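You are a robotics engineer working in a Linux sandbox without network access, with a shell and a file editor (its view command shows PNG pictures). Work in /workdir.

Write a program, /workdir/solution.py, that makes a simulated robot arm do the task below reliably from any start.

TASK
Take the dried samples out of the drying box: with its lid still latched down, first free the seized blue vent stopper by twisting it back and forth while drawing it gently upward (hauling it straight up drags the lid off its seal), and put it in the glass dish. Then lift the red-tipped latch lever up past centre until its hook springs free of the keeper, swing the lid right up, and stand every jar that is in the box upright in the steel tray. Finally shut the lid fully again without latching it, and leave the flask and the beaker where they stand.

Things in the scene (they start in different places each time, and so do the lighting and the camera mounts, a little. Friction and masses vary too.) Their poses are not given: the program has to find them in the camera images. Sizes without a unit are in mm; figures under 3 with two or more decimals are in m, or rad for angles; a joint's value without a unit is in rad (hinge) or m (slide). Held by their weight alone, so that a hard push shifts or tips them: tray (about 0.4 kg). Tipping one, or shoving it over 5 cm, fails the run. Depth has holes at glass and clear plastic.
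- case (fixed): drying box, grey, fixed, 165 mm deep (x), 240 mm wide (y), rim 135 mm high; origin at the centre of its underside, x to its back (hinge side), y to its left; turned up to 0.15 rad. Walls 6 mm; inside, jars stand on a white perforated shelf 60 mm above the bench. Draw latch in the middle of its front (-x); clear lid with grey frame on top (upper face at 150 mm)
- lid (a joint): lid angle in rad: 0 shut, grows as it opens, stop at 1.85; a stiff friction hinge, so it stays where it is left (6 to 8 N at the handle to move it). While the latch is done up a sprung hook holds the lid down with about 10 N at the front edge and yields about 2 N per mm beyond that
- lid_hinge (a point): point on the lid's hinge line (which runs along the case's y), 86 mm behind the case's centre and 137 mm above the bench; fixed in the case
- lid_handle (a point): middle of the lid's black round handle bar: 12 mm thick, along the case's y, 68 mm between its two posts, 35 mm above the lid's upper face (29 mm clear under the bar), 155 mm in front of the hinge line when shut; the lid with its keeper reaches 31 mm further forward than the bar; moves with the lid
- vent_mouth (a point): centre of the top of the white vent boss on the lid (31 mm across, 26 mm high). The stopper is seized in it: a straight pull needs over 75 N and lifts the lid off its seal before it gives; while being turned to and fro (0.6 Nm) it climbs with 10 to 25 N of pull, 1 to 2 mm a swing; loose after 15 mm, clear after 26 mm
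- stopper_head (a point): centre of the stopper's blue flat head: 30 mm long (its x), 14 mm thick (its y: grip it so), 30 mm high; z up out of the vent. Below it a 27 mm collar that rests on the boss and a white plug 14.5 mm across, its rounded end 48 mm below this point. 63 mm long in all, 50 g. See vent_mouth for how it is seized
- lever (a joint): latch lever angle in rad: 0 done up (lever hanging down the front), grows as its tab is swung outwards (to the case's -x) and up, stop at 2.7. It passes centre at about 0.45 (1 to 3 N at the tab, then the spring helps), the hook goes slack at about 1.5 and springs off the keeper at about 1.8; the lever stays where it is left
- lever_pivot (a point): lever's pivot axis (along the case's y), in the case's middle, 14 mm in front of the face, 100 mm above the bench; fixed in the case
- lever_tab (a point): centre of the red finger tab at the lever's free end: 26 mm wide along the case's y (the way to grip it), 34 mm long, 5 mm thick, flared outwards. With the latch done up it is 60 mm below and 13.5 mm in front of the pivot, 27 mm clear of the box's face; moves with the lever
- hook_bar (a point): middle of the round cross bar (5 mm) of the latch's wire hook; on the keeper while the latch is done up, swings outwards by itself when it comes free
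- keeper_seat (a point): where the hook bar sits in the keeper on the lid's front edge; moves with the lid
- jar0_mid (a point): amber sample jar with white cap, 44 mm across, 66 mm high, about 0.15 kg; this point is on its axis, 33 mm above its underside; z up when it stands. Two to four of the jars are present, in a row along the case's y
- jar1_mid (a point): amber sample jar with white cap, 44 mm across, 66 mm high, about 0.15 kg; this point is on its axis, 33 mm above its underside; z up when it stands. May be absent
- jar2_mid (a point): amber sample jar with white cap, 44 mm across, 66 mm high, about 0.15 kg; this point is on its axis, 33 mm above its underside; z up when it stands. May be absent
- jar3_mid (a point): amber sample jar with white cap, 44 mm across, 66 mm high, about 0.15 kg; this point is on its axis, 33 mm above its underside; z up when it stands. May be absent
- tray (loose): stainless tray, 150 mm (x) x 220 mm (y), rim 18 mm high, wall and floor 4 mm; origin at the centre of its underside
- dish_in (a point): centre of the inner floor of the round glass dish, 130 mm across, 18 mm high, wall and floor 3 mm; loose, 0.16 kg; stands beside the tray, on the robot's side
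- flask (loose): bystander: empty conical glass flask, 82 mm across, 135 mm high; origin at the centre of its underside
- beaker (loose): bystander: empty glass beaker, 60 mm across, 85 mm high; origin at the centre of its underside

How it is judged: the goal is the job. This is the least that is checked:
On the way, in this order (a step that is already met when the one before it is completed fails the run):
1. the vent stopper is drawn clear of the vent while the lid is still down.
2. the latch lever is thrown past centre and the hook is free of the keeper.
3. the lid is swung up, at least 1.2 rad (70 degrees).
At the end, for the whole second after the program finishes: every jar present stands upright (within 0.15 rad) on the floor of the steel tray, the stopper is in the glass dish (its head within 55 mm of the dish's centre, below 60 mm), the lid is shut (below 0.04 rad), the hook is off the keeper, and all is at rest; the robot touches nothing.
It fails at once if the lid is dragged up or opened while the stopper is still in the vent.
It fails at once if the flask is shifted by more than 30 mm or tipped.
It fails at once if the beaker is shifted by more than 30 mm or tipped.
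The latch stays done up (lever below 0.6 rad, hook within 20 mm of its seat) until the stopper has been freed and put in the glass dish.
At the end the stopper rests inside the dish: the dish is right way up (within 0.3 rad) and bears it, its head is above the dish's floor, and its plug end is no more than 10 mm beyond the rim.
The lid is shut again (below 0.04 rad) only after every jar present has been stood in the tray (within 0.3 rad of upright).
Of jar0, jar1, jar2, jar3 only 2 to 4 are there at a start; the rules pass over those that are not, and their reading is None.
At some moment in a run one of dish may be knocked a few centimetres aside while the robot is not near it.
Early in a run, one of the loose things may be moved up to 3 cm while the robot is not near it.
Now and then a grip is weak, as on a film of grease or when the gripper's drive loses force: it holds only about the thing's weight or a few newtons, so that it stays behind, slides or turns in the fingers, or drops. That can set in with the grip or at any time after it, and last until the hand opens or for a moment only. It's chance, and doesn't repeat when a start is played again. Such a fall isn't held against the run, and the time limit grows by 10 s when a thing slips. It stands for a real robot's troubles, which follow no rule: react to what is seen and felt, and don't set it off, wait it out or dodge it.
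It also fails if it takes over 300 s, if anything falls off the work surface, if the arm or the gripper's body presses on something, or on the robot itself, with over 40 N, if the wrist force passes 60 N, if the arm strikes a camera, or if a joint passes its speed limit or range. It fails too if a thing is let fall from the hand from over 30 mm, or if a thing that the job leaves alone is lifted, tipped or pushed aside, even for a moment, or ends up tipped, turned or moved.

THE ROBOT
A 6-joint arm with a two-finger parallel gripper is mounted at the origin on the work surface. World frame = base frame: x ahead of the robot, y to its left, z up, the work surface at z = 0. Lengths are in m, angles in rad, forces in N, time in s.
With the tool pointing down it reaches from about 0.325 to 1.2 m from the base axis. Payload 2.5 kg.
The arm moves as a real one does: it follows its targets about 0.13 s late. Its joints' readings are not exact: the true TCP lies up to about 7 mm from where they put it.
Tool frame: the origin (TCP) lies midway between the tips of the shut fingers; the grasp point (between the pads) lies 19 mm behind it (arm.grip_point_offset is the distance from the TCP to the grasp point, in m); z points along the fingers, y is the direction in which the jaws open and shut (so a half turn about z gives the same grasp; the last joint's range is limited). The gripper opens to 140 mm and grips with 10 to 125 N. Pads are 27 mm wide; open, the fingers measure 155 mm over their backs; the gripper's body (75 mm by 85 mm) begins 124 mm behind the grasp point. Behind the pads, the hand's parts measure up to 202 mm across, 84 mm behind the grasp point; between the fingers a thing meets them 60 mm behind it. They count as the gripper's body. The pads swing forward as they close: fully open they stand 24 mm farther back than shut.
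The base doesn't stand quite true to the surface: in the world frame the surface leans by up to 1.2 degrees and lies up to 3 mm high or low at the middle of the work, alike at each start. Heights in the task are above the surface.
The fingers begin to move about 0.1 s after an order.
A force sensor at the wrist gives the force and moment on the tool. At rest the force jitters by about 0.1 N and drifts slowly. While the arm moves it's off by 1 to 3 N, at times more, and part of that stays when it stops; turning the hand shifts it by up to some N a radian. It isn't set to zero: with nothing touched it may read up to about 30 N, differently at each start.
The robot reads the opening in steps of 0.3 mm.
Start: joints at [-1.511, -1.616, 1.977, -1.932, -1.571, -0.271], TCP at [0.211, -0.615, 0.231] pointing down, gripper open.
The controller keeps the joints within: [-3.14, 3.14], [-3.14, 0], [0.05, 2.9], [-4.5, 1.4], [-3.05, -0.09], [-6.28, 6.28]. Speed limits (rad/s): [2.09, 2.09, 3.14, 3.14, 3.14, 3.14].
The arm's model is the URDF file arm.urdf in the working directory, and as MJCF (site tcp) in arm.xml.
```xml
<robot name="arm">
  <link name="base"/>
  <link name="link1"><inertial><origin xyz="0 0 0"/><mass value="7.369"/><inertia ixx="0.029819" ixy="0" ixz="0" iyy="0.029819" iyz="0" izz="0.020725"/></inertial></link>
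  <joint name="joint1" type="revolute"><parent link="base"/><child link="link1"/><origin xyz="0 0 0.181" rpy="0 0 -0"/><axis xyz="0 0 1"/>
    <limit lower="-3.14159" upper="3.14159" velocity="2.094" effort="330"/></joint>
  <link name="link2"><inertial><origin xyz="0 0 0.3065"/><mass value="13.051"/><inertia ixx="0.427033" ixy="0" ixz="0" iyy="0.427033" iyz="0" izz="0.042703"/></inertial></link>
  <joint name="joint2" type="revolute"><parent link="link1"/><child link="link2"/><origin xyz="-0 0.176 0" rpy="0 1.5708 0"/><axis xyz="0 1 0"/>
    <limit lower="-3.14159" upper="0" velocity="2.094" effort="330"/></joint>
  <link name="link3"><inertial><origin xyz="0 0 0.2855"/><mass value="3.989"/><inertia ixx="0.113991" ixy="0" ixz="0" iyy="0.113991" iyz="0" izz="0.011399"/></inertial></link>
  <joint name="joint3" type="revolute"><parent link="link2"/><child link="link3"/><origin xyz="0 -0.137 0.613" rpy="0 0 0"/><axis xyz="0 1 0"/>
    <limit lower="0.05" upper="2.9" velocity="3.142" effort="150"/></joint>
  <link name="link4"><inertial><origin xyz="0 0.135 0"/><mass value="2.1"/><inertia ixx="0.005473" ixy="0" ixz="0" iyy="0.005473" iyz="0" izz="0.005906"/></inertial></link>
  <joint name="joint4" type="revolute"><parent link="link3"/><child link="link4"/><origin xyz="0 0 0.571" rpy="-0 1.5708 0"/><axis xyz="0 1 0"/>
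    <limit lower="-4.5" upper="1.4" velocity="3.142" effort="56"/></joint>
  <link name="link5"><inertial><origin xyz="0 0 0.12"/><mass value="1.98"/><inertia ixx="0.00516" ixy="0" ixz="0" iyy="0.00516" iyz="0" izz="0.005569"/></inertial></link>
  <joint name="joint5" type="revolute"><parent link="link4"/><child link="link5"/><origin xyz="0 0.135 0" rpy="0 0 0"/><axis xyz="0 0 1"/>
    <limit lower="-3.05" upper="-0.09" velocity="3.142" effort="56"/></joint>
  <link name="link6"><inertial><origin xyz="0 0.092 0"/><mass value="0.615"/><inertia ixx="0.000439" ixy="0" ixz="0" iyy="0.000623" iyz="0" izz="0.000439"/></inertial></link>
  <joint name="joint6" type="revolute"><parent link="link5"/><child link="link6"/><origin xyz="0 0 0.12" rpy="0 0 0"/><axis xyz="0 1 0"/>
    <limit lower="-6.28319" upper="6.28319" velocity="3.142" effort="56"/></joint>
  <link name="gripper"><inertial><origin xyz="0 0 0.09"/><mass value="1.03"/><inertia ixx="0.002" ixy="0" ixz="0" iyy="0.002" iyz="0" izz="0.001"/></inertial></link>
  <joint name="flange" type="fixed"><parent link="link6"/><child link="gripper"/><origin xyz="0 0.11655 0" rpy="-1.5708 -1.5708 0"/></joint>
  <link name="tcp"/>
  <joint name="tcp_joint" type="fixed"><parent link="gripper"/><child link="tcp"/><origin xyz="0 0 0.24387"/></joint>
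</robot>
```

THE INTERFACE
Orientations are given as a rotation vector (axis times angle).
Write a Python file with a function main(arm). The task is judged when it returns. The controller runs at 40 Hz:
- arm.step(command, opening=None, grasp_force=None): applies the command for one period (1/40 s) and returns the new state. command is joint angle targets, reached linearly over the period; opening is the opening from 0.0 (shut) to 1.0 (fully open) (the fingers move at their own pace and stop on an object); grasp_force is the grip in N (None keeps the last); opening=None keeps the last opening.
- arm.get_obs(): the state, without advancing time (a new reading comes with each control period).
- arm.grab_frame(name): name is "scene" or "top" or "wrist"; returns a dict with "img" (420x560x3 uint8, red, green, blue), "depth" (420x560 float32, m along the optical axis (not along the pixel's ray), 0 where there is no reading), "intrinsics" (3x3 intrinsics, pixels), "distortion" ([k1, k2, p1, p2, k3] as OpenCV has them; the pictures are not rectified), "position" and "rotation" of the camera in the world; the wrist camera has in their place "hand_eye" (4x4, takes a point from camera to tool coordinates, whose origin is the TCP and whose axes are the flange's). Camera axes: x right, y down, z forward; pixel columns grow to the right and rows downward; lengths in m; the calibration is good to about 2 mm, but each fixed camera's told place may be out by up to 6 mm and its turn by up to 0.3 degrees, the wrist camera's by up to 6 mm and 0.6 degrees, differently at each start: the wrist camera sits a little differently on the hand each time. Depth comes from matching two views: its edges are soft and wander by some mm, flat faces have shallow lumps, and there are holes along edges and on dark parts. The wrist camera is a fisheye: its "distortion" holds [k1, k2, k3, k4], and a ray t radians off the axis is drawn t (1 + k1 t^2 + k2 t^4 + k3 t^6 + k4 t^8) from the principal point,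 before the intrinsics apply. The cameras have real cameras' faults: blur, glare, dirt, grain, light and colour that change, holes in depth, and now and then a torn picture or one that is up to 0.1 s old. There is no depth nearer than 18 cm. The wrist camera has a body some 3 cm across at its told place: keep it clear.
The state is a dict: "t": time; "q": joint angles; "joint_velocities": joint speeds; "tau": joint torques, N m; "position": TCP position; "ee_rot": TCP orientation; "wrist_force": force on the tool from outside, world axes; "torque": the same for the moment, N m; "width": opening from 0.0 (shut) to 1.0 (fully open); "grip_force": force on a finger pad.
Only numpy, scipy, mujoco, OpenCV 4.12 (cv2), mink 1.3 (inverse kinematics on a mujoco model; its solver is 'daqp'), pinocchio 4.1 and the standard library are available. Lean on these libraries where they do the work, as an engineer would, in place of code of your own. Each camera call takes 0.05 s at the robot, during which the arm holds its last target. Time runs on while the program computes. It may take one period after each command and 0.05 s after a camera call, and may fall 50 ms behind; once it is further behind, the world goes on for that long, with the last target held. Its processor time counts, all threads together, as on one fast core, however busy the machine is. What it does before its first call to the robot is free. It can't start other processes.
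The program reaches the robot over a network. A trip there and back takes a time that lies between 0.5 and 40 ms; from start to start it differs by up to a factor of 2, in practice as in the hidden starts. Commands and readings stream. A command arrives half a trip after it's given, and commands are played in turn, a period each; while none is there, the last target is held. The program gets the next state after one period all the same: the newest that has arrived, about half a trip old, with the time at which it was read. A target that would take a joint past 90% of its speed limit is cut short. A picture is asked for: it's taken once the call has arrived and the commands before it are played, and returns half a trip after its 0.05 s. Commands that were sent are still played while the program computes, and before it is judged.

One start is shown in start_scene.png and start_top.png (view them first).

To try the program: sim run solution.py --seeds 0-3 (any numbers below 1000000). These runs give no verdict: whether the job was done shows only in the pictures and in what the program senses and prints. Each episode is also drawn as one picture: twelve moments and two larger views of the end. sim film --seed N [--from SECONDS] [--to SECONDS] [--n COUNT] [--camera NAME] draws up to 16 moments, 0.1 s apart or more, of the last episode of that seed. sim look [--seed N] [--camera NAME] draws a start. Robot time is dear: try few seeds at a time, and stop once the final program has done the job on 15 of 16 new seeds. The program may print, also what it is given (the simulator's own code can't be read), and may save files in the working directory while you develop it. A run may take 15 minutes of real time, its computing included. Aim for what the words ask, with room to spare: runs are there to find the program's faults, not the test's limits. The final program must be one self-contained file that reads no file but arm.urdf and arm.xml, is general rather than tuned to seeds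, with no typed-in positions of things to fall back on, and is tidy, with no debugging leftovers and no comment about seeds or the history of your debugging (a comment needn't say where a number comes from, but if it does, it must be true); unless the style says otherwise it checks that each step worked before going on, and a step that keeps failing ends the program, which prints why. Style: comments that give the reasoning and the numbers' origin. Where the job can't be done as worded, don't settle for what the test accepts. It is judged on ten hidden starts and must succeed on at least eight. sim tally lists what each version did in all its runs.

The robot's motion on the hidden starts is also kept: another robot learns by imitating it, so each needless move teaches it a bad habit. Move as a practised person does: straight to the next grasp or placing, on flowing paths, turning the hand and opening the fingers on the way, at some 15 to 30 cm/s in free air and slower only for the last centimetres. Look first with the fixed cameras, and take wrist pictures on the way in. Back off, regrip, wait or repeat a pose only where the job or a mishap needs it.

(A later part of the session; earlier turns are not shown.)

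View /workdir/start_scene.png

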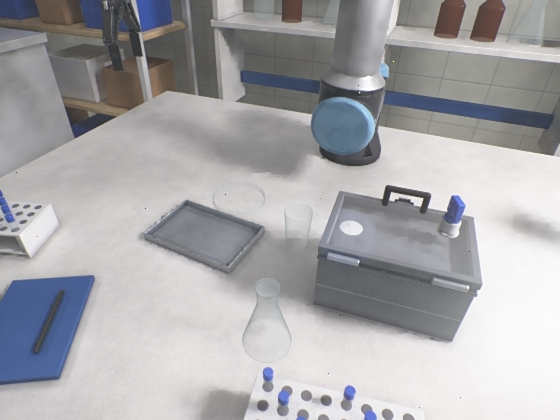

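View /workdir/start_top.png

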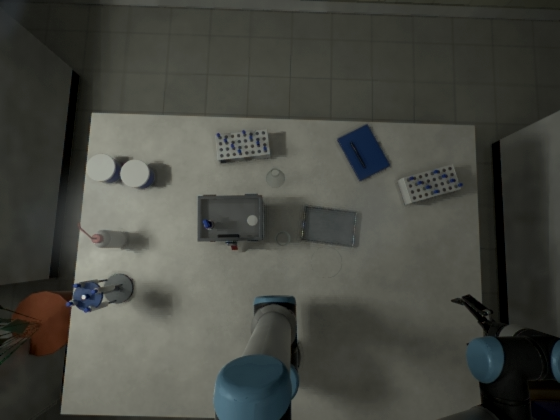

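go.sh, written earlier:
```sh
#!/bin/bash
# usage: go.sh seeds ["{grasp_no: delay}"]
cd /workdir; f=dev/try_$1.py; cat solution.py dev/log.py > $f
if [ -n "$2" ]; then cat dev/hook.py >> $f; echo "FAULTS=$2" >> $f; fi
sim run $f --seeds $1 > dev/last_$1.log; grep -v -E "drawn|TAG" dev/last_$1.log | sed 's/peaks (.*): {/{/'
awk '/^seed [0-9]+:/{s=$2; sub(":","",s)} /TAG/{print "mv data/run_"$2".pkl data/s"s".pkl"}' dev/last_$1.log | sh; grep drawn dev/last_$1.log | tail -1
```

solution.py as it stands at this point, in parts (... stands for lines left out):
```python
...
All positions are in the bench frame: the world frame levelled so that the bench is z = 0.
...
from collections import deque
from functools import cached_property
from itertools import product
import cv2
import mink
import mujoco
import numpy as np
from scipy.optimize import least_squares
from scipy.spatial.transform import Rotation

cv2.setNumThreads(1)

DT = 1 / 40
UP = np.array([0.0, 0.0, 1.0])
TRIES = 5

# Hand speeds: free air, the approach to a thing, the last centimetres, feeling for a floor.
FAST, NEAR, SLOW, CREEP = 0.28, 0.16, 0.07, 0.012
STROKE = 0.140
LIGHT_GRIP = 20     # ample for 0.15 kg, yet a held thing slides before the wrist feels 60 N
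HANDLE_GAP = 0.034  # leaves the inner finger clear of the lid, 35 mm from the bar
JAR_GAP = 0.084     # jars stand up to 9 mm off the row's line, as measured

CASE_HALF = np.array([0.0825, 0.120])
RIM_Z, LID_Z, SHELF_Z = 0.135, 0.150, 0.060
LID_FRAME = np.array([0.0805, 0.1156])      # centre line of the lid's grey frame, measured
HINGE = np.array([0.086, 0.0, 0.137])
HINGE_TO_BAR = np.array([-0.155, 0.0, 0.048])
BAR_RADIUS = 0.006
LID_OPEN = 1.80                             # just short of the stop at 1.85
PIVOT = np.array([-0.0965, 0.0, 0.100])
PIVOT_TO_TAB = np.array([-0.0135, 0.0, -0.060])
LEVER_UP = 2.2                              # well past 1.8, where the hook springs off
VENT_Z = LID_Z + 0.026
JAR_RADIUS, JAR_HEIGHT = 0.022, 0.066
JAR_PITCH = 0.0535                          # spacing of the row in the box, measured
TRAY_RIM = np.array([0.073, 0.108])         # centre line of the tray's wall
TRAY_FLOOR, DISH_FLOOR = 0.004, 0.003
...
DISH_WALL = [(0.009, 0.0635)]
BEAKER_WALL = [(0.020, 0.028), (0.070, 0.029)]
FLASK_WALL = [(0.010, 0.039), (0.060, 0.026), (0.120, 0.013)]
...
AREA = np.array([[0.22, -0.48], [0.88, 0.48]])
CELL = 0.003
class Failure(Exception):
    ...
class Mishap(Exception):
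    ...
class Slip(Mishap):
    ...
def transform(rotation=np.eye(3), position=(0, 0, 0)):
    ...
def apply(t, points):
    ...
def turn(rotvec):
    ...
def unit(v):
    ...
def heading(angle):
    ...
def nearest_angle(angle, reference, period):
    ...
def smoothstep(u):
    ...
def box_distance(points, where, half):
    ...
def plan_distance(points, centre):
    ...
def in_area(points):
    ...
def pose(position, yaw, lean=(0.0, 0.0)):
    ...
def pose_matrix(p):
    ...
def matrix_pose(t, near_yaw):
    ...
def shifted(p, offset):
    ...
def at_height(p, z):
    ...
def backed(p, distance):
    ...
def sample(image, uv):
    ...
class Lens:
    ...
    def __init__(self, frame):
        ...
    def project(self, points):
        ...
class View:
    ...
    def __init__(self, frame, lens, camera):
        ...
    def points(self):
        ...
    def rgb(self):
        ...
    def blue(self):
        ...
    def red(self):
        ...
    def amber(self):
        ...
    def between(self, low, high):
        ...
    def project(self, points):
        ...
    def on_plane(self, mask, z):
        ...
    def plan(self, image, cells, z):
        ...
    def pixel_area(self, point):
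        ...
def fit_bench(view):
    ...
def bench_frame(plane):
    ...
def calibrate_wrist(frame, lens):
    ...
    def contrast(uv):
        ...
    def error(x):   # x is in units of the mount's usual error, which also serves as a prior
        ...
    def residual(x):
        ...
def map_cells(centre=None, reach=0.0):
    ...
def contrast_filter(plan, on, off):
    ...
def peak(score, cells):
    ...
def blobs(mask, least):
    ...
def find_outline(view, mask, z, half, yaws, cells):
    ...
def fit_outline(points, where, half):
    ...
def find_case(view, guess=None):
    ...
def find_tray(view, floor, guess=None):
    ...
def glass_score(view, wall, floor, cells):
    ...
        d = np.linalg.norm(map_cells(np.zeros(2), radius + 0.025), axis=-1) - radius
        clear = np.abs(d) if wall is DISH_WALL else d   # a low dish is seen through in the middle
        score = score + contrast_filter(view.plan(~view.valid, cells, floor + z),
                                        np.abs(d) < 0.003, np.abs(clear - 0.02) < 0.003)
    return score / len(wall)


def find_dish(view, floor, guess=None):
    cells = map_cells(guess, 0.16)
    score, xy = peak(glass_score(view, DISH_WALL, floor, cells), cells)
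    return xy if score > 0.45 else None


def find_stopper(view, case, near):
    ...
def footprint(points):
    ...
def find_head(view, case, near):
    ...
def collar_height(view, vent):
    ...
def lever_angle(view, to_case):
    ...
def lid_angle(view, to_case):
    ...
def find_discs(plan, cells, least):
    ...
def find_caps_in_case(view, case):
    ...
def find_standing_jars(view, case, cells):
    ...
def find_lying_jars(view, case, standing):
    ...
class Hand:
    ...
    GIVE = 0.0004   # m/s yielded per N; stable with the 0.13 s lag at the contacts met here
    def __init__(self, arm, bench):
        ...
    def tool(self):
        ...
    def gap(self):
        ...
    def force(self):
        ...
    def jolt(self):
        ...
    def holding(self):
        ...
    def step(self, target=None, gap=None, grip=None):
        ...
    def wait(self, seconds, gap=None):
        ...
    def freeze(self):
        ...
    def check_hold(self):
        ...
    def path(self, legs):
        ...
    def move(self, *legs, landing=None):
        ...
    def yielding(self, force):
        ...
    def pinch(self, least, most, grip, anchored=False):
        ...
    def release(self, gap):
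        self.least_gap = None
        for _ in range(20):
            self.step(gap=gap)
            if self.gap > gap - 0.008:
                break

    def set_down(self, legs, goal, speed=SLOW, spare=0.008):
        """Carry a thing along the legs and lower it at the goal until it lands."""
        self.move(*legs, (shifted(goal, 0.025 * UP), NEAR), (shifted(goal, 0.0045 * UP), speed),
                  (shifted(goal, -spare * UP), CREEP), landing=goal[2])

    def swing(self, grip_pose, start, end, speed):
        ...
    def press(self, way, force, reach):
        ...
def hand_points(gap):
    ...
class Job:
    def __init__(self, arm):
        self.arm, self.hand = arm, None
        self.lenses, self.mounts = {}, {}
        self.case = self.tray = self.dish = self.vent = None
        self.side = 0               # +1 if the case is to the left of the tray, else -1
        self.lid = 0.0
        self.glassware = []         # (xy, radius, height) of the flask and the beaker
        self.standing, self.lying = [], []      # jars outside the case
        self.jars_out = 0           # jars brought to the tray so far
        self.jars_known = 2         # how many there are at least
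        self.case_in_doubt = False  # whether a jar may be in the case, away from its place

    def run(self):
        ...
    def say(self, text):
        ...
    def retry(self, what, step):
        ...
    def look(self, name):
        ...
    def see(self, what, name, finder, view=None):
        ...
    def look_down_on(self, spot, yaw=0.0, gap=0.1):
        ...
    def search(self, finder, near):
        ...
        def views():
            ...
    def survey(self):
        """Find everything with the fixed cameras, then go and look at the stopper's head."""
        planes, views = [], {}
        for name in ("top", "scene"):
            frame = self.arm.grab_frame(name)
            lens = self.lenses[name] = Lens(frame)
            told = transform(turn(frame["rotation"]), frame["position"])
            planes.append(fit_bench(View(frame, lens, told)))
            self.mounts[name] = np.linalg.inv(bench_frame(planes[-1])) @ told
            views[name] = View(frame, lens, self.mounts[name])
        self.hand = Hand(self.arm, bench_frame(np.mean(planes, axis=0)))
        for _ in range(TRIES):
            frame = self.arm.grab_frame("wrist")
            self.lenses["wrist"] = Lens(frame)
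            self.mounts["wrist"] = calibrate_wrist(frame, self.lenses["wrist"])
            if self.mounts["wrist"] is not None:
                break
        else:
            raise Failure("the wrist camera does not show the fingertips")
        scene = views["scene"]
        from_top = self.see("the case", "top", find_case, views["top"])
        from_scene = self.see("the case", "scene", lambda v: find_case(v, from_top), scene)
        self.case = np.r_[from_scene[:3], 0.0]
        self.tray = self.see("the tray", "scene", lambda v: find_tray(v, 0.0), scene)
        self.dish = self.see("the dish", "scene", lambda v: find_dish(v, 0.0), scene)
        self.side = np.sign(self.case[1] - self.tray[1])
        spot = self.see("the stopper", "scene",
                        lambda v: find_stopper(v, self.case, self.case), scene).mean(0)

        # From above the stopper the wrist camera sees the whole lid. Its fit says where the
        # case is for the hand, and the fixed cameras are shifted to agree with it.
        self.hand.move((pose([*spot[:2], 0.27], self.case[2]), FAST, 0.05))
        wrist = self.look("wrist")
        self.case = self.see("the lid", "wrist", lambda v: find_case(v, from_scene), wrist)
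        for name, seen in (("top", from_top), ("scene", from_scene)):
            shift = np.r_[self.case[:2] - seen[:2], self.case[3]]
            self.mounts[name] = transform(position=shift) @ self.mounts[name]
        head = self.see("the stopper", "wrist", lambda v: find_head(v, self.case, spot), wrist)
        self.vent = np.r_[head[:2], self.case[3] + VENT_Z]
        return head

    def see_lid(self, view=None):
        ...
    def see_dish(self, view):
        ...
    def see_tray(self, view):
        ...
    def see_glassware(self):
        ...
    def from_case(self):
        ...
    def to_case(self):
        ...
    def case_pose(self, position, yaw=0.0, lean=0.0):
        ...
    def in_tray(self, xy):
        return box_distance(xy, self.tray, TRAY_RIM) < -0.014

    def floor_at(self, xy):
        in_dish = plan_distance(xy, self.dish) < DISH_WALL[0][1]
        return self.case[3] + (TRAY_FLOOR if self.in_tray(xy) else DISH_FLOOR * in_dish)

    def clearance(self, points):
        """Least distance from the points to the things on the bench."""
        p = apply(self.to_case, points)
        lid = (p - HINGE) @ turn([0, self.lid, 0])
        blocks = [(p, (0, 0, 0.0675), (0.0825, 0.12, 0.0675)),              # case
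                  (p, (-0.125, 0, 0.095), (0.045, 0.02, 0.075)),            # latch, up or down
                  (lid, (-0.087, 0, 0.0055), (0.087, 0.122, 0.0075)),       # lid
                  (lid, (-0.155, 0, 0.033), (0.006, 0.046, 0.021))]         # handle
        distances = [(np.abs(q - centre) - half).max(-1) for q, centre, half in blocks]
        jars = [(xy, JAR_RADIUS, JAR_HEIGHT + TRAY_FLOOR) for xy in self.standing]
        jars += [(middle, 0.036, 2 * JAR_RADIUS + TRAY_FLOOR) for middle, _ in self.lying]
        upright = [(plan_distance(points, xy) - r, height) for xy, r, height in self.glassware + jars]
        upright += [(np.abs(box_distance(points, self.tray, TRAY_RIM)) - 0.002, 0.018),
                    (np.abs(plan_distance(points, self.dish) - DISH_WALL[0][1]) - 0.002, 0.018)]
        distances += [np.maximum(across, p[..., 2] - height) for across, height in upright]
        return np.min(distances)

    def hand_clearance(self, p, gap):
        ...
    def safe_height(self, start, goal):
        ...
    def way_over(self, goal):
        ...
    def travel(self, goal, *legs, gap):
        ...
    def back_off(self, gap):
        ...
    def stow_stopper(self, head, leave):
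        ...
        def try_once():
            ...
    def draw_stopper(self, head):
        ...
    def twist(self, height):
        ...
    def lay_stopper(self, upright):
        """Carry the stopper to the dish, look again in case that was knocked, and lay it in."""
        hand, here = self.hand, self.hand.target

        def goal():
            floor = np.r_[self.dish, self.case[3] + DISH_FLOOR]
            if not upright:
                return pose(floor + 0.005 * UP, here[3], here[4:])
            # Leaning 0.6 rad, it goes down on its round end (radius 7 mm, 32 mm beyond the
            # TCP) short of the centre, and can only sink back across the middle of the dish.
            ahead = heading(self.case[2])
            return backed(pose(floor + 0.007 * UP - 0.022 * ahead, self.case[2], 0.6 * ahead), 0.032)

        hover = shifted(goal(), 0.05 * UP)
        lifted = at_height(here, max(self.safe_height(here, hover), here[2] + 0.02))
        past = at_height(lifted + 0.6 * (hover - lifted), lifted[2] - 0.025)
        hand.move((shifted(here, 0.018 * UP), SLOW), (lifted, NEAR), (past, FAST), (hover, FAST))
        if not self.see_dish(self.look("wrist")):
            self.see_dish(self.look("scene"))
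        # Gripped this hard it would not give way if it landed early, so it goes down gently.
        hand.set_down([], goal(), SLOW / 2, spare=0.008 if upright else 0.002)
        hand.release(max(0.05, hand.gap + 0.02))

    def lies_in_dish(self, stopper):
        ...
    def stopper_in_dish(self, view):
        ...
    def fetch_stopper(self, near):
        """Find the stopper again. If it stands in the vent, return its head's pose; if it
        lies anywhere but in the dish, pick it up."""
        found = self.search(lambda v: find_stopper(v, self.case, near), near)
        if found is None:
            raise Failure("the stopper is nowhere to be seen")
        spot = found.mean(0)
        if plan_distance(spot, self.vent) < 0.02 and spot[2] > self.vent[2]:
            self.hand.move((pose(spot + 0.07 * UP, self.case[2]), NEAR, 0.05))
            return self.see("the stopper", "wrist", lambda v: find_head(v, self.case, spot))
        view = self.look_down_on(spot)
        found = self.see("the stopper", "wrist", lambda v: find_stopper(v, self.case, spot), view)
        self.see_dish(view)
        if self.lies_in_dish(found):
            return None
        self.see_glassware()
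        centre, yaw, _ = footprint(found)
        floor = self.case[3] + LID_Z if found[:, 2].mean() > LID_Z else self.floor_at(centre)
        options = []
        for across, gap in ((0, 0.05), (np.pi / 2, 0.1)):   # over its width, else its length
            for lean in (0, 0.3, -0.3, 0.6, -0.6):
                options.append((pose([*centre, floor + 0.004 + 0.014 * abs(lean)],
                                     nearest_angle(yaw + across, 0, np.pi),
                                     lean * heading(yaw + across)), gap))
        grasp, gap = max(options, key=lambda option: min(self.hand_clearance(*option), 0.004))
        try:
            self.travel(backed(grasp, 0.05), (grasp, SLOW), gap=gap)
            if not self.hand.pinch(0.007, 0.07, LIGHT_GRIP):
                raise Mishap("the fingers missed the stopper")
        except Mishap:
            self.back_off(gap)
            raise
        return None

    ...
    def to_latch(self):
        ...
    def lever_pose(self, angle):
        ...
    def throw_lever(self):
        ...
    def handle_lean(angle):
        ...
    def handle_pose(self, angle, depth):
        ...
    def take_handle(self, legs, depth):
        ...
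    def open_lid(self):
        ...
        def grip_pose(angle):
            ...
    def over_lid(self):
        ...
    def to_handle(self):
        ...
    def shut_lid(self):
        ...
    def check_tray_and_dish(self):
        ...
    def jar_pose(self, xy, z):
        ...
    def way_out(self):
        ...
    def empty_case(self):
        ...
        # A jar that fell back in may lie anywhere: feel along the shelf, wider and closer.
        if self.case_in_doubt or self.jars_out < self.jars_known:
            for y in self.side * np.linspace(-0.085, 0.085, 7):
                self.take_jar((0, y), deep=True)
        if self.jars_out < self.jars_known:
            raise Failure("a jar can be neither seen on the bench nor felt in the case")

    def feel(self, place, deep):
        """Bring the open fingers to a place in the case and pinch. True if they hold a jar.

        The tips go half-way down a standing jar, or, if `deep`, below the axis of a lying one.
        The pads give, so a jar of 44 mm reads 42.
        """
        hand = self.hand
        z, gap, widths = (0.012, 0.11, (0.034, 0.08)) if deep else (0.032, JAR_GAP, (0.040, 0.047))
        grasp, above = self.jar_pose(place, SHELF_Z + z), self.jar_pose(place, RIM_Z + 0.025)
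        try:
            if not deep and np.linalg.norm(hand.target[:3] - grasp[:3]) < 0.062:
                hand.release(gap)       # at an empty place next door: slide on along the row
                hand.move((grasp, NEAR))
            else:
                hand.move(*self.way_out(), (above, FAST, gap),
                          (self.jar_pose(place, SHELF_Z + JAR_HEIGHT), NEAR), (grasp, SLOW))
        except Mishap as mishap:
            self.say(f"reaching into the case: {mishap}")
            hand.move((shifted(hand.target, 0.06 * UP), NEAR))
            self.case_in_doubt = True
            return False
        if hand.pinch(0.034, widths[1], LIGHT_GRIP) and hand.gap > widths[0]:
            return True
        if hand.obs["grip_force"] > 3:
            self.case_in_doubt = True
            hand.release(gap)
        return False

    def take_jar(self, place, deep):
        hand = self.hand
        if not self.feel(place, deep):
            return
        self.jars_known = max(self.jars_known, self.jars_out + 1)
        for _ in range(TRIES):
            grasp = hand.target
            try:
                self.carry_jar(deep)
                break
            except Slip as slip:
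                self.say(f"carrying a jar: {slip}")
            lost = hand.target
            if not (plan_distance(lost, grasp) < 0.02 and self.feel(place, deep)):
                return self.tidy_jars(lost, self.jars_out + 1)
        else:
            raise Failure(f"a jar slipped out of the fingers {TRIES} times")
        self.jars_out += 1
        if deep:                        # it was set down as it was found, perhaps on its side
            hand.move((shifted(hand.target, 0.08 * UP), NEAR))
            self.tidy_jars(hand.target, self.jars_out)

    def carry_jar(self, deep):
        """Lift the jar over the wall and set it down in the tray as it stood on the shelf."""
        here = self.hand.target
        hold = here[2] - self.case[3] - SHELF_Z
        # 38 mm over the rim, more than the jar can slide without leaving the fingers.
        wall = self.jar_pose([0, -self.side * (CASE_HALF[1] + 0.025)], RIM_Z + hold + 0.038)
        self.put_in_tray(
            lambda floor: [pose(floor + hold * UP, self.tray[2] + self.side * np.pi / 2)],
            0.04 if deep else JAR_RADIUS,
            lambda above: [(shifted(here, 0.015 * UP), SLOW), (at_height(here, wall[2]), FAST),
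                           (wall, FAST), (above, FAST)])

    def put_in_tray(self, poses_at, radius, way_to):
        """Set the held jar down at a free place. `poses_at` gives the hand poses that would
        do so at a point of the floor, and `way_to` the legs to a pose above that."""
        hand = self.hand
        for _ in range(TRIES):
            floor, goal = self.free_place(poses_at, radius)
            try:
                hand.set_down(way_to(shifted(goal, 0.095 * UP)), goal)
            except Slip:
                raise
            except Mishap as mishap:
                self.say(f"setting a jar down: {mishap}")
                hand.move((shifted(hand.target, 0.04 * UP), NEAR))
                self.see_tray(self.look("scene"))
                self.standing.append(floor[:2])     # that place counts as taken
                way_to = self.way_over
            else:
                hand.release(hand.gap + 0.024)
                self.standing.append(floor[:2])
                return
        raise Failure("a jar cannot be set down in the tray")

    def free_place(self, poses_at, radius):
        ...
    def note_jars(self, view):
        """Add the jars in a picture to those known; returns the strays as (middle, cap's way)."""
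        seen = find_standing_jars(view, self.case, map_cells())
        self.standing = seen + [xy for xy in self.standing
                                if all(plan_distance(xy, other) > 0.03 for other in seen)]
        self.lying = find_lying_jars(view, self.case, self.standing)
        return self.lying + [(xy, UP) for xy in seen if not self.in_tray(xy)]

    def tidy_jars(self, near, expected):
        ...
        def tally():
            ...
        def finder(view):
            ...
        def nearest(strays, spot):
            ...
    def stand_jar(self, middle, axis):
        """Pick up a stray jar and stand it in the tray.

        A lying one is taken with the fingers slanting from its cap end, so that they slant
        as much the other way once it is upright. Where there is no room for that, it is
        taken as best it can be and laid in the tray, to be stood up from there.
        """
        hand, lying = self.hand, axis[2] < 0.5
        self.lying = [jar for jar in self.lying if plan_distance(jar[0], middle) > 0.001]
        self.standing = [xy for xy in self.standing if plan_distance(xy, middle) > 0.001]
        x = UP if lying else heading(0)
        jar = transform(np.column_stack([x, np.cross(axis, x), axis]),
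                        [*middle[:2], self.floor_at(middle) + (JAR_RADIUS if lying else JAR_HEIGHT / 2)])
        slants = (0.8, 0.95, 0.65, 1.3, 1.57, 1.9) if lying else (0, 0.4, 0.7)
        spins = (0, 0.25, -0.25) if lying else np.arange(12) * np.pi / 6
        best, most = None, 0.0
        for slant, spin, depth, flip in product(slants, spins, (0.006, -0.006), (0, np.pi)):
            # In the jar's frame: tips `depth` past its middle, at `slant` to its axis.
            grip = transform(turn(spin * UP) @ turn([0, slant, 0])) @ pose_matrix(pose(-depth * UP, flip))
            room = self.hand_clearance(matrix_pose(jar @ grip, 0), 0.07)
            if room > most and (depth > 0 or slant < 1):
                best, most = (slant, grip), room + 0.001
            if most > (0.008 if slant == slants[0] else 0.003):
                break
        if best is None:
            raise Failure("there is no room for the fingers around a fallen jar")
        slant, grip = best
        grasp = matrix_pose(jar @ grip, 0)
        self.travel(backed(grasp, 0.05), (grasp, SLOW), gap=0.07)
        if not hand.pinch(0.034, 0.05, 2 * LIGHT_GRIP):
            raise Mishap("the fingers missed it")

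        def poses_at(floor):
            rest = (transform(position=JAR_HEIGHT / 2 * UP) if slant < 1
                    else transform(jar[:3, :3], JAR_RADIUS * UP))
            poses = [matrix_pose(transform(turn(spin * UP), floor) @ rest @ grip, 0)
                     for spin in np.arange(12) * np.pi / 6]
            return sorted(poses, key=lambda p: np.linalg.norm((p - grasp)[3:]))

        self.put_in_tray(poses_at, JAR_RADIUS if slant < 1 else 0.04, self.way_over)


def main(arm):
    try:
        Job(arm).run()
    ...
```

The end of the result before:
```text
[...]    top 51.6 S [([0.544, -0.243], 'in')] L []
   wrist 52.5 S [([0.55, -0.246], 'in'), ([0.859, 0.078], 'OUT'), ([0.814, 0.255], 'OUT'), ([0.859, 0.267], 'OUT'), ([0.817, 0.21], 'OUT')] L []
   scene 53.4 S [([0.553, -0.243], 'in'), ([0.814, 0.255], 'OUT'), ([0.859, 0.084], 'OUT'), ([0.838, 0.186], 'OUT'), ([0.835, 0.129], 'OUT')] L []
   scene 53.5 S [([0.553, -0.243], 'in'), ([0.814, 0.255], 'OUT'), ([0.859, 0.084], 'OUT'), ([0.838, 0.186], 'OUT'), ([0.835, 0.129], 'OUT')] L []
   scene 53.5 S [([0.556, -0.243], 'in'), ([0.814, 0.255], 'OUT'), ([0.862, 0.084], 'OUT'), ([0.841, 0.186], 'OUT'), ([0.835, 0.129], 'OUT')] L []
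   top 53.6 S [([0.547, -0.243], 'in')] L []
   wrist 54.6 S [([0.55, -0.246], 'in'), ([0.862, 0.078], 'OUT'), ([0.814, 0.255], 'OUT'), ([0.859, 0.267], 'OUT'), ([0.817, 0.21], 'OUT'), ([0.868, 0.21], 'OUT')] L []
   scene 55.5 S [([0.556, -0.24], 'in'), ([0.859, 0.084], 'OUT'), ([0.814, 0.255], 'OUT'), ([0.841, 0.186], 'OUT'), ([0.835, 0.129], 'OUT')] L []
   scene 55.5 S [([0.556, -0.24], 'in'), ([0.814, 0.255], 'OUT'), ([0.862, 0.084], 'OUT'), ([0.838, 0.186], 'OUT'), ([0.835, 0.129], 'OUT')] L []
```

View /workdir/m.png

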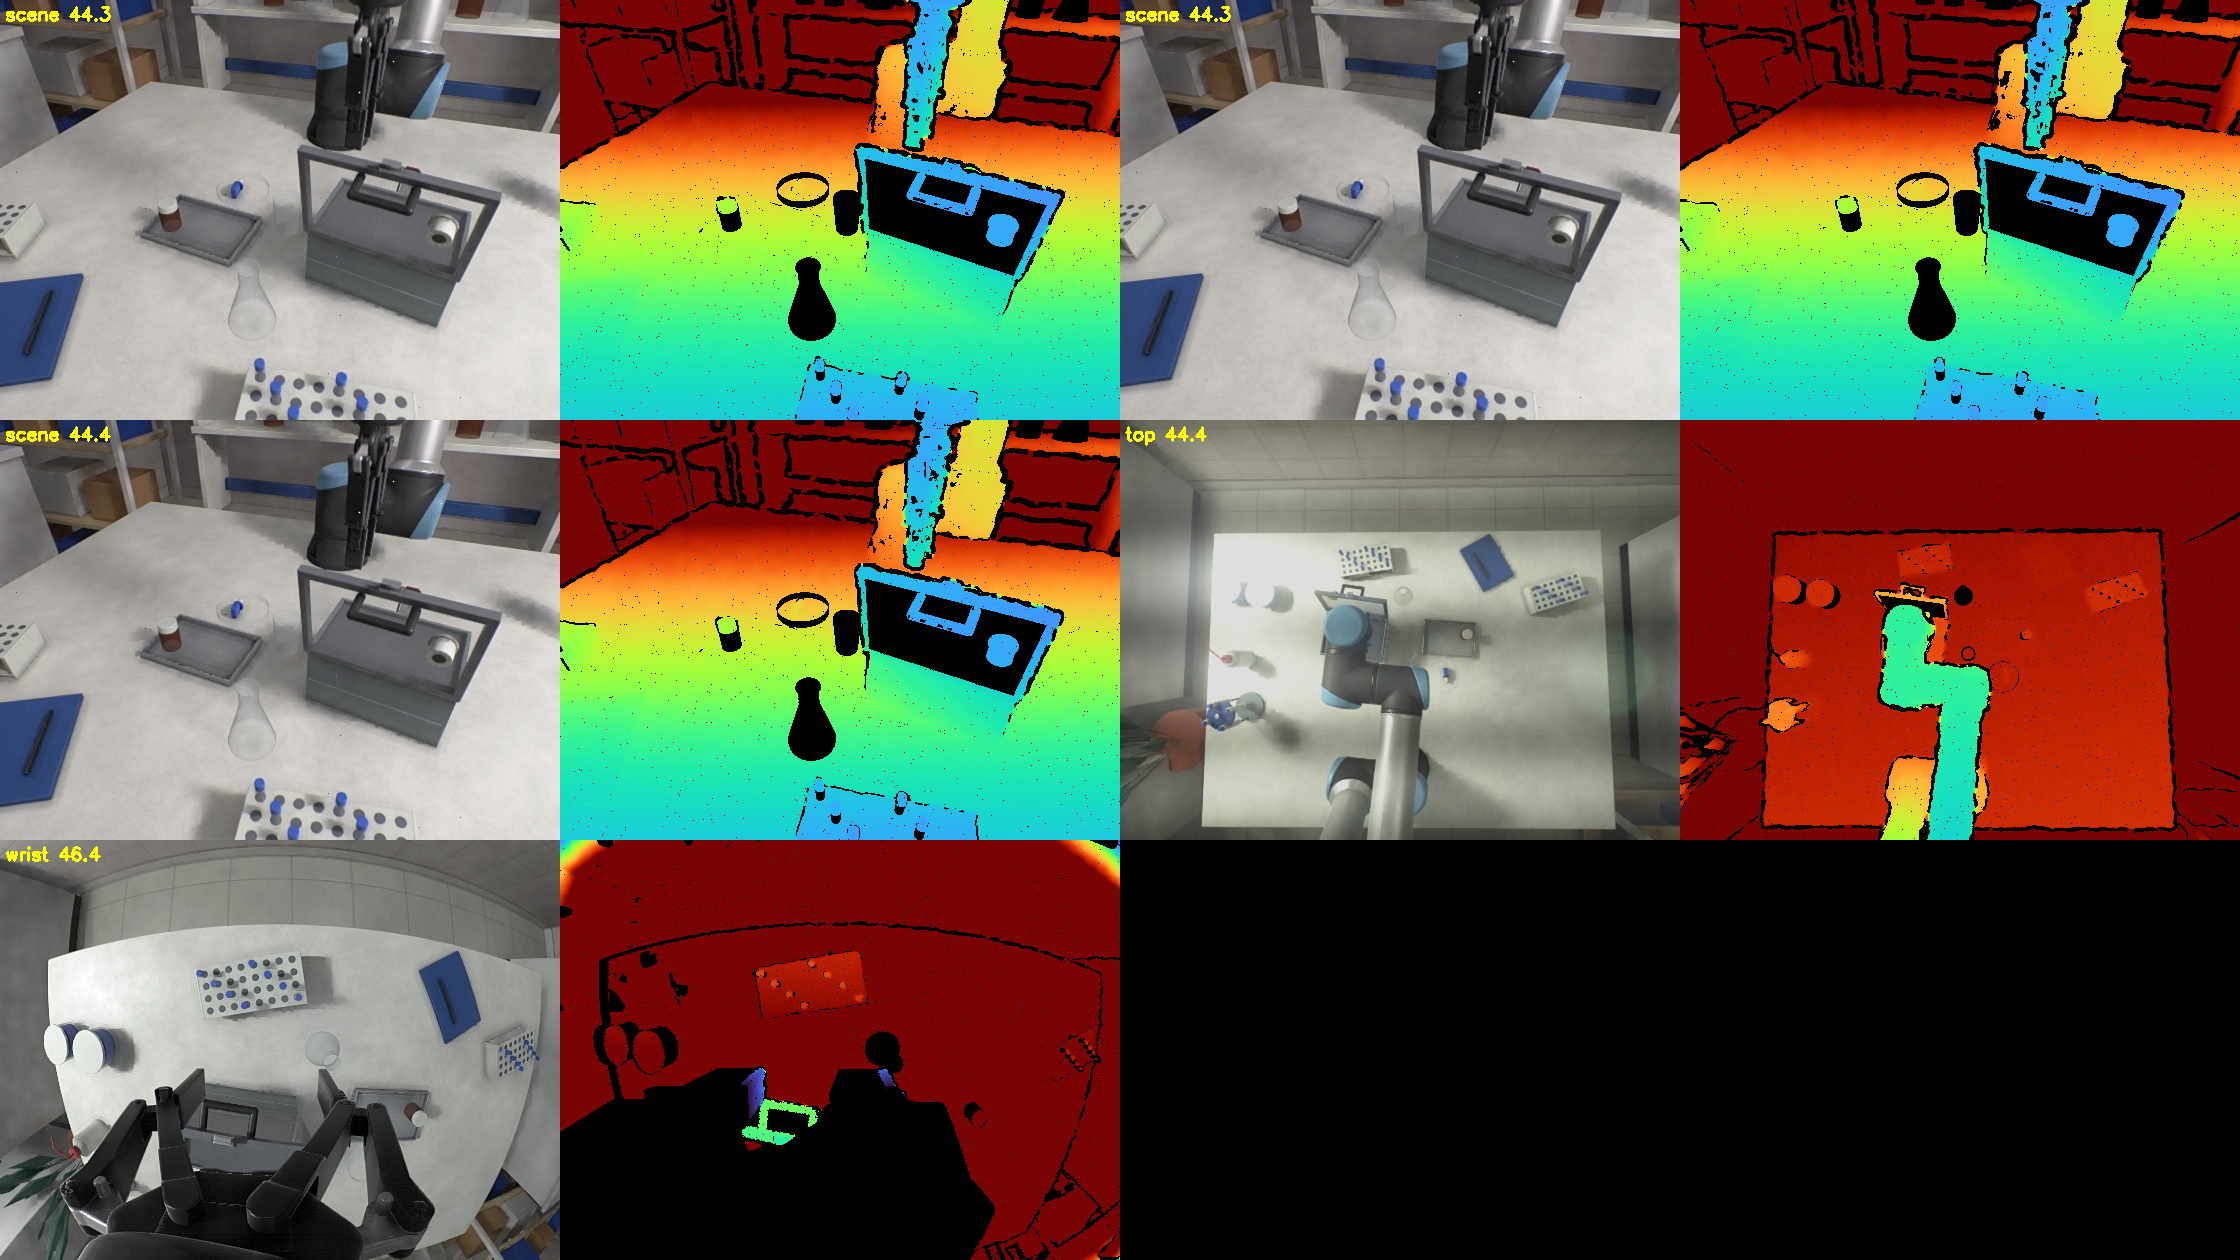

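```bash
cd /workdir; python - <<'E'
s=open('solution.py').read()
def rep(a,b,new):
    global s
    i=s.index(a); j=s.index(b,i); s=s[:i]+new+s[j:]
def sub(a,b):
    global s
    assert a in s,a; s=s.replace(a,b)
rep("# Hand speeds","STROKE",'''# Hand speeds: in free air, nearing a thing, and for the last centimetres.
FAST, NEAR, SLOW = 0.28, 0.16, 0.07
# Rigid contact measures about 30 N/mm and stopping takes some 0.05 s. So where the hand may
# hit something it goes at WARY, and where it means to touch down, at CREEP.
WARY, CREEP = 0.022, 0.012
''')
sub("def find_dish(",'''def map_clutter(view, case):
    """For each cell of the area, how far it is from the racks and whatever else stands about."""
    p = view.points[view.between(0.04, 0.2)]
    p = p[in_area(p) & (box_distance(p, case, CASE_HALF) > 0.05)]
    clear = np.ones(map_cells().shape[:2], np.uint8)
    clear[tuple(((p[:, :2] - AREA[0]) / CELL).astype(int).T)] = 0
    return cv2.distanceTransform(clear, cv2.DIST_L2, 3) * CELL


def find_dish(''')
sub("self.case = self.tray = self.dish = self.vent = None","self.case = self.tray = self.dish = self.vent = self.clutter = None")
sub("        self.side = np.sign(",'        self.clutter = map_clutter(views["top"], from_top)\n        self.side = np.sign(')
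sub("    def clearance(self, points):",'''    def from_clutter(self, points):
        cell = ((points[..., :2] - AREA[0]) / CELL).astype(int)
        return self.clutter[tuple(np.moveaxis(np.clip(cell, 0, np.array(self.clutter.shape) - 1), -1, 0))]

    def clearance(self, points):
''' .rstrip('\n'))
sub('''DISH_WALL[0][1]) - 0.002, 0.018)]''','''DISH_WALL[0][1]) - 0.002, 0.018),
                    (self.from_clutter(points) - 0.01, 0.12)]''')
sub("        seen = find_standing_jars(view, self.case, map_cells())\n","        seen = [xy for xy in find_standing_jars(view, self.case, map_cells())\n                if self.from_clutter(xy) > 0.022]\n")
sub("goal(), SLOW / 2, spare","goal(), 1.5 * WARY, spare")
sub("self.travel(backed(grasp, 0.05), (grasp, SLOW), gap=gap)","self.travel(backed(grasp, 0.06), (backed(grasp, 0.035), SLOW), (grasp, WARY), gap=gap)")
sub("self.travel(backed(grasp, 0.05), (grasp, SLOW), gap=0.07)","self.travel(backed(grasp, 0.07), (backed(grasp, 0.045), SLOW), (grasp, WARY), gap=0.07)")
sub("def put_in_tray(self, poses_at, radius, way_to):","def put_in_tray(self, poses_at, radius, way_to, speed):")
sub("hand.set_down(way_to(shifted(goal, 0.095 * UP)), goal)","hand.set_down(way_to(shifted(goal, 0.095 * UP)), goal, speed)")
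sub("(wall, FAST), (above, FAST)])","(wall, FAST), (above, FAST)],\n            SLOW)")
sub("0.04, self.way_over)","0.04, self.way_over, WARY)")
sub("def set_down(self, legs, goal, speed=SLOW, spare=0.008)","def set_down(self, legs, goal, speed, spare=0.010)")
sub("spare=0.008 if upright","spare=0.010 if upright")
rep("    def feel(self","    def carry_jar",'''    def feel(self, place, deep):
        """Bring the open fingers to a place in the case and pinch. True if they hold a jar.

        The tips go half-way down a standing jar, or, if `deep`, below the axis of a lying one.
        The pads give, so a jar of 44 mm reads 42.
        """
        hand = self.hand
        z, gap, widths = (0.012, 0.11, (0.034, 0.08)) if deep else (0.032, JAR_GAP, (0.040, 0.047))
        grasp, above = self.jar_pose(place, SHELF_Z + z), self.jar_pose(place, RIM_Z + 0.025)
        wary = deep or self.jar_fell
        try:
            if not wary and np.linalg.norm(hand.target[:3] - grasp[:3]) < 0.062:
                hand.release(gap)       # at an empty place next door: slide on along the row
                hand.move((grasp, NEAR))
            else:
                hand.move(*self.way_out(), (above, FAST, gap),
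                          (self.jar_pose(place, SHELF_Z + JAR_HEIGHT + 0.004 * wary), NEAR),
                          (grasp, WARY if wary else SLOW))
        except Mishap as mishap:
            self.say(f"reaching into the case: {mishap}")
            hand.move((shifted(hand.target, 0.06 * UP), NEAR))
            self.case_in_doubt = True
            return False
        if hand.pinch(0.034, widths[1], LIGHT_GRIP) and hand.gap > widths[0]:
            return True
        if hand.obs["grip_force"] > 3:
            self.case_in_doubt = True
            hand.release(gap)
        return False

    def take_jar(self, place, deep):
        hand = self.hand
        if not self.feel(place, deep):
            return
        self.jars_known = max(self.jars_known, self.jars_out + 1)
        for _ in range(TRIES):
            try:
                self.carry_jar(deep)
                break
            except Slip as slip:
                self.say(f"carrying a jar: {slip}")
            # Lost over the case, it has most likely stayed at its place or fallen back there.
            lost, self.jar_fell = hand.target, True
            if not (box_distance(lost, self.case, CASE_HALF) < 0.03 and self.feel(place, deep)):
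                self.tidy_jars(lost, self.jars_out + 1)
                self.jar_fell = self.case_in_doubt
                return
        else:
            raise Failure(f"a jar slipped out of the fingers {TRIES} times")
        self.jars_out += 1
        self.jar_fell = self.case_in_doubt
        if deep:                        # it was set down as it was found, perhaps on its side
            self.tidy_jars(hand.target, self.jars_out)

''')
sub("        self.case_in_doubt = False ","        self.jar_fell = False       # whether the fingers might now come down on a jar\n        self.case_in_doubt = False ")
open('solution.py','w').write(s)
E
dev/go.sh 11 "{5:0.95}" > b.log & dev/go.sh 12 "{4:0.75,6:1.45}" > a.log & dev/go.sh 13 "{1:4.3,5:1.3}" > c.log;wait; cat a.log b.log c.log
```

```text
seed 12: ran (91.58 s, 2.88 s of it while the program computed)
  {'wrist_N': 23.66, 'joint_speed': 0.65}
  printed:
    29.9 s: INJECT [ 0.546 -0.129  0.144]
    30.6 s: carrying a jar: it slipped out of the fingers
    53.3 s: INJECT [ 0.549 -0.105  0.208]
    53.9 s: carrying a jar: it slipped out of the fingers
    72.7 s: picking up a fallen jar: it is no longer where it was seen
    74.7 s: picking up a fallen jar: it is no longer where it was seen
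    76.7 s: picking up a fallen jar: it is no longer where it was seen
    78.7 s: picking up a fallen jar: it is no longer where it was seen
    80.8 s: picking up a fallen jar: it is no longer where it was seen
    82.8 s: picking up a fallen jar: it is no longer where it was seen
    84.8 s: picking up a fallen jar: it is no longer where it was seen
    86.9 s: picking up a fallen jar: it is no longer where it was seen
    88.9 s: picking up a fallen jar: it is no longer where it was seen
    Stopped: a fallen jar cannot be stood in the tray
1 run
seed 12 drawn, picture: /workdir/pics/film_31_12.png
seed 11: ran (101.23 s, 2.83 s of it while the program computed)
  {'wrist_N': 18.59, 'joint_speed': 0.62}
  printed:
    42.5 s: INJECT [0.545 0.274 0.191]
    43.1 s: carrying a jar: it slipped out of the fingers
    80.3 s: picking up a fallen jar: it is no longer where it was seen
    82.3 s: picking up a fallen jar: it is no longer where it was seen
    84.3 s: picking up a fallen jar: it is no longer where it was seen
    86.4 s: picking up a fallen jar: it is no longer where it was seen
    88.4 s: picking up a fallen jar: it is no longer where it was seen
    90.5 s: picking up a fallen jar: it is no longer where it was seen
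    92.5 s: picking up a fallen jar: it is no longer where it was seen
    94.5 s: picking up a fallen jar: it is no longer where it was seen
    96.6 s: picking up a fallen jar: it is no longer where it was seen
    98.6 s: picking up a fallen jar: it is no longer where it was seen
    Stopped: a fallen jar cannot be stood in the tray
1 run
seed 11 drawn, picture: /workdir/pics/film_29_11.png
seed 13: ran (16.12 s, 0.39 s of it while the program computed)
  {'wrist_N': 14.68, 'joint_speed': 0.63}
  printed:
    8.9 s: INJECT [ 0.502 -0.067  0.249]
    9.4 s: trying to put the stopper in the dish: it slipped out of the fingers
    Stopped: the stopper is nowhere to be seen
1 run
seed 13 drawn, picture: /workdir/pics/film_30_13.png
```

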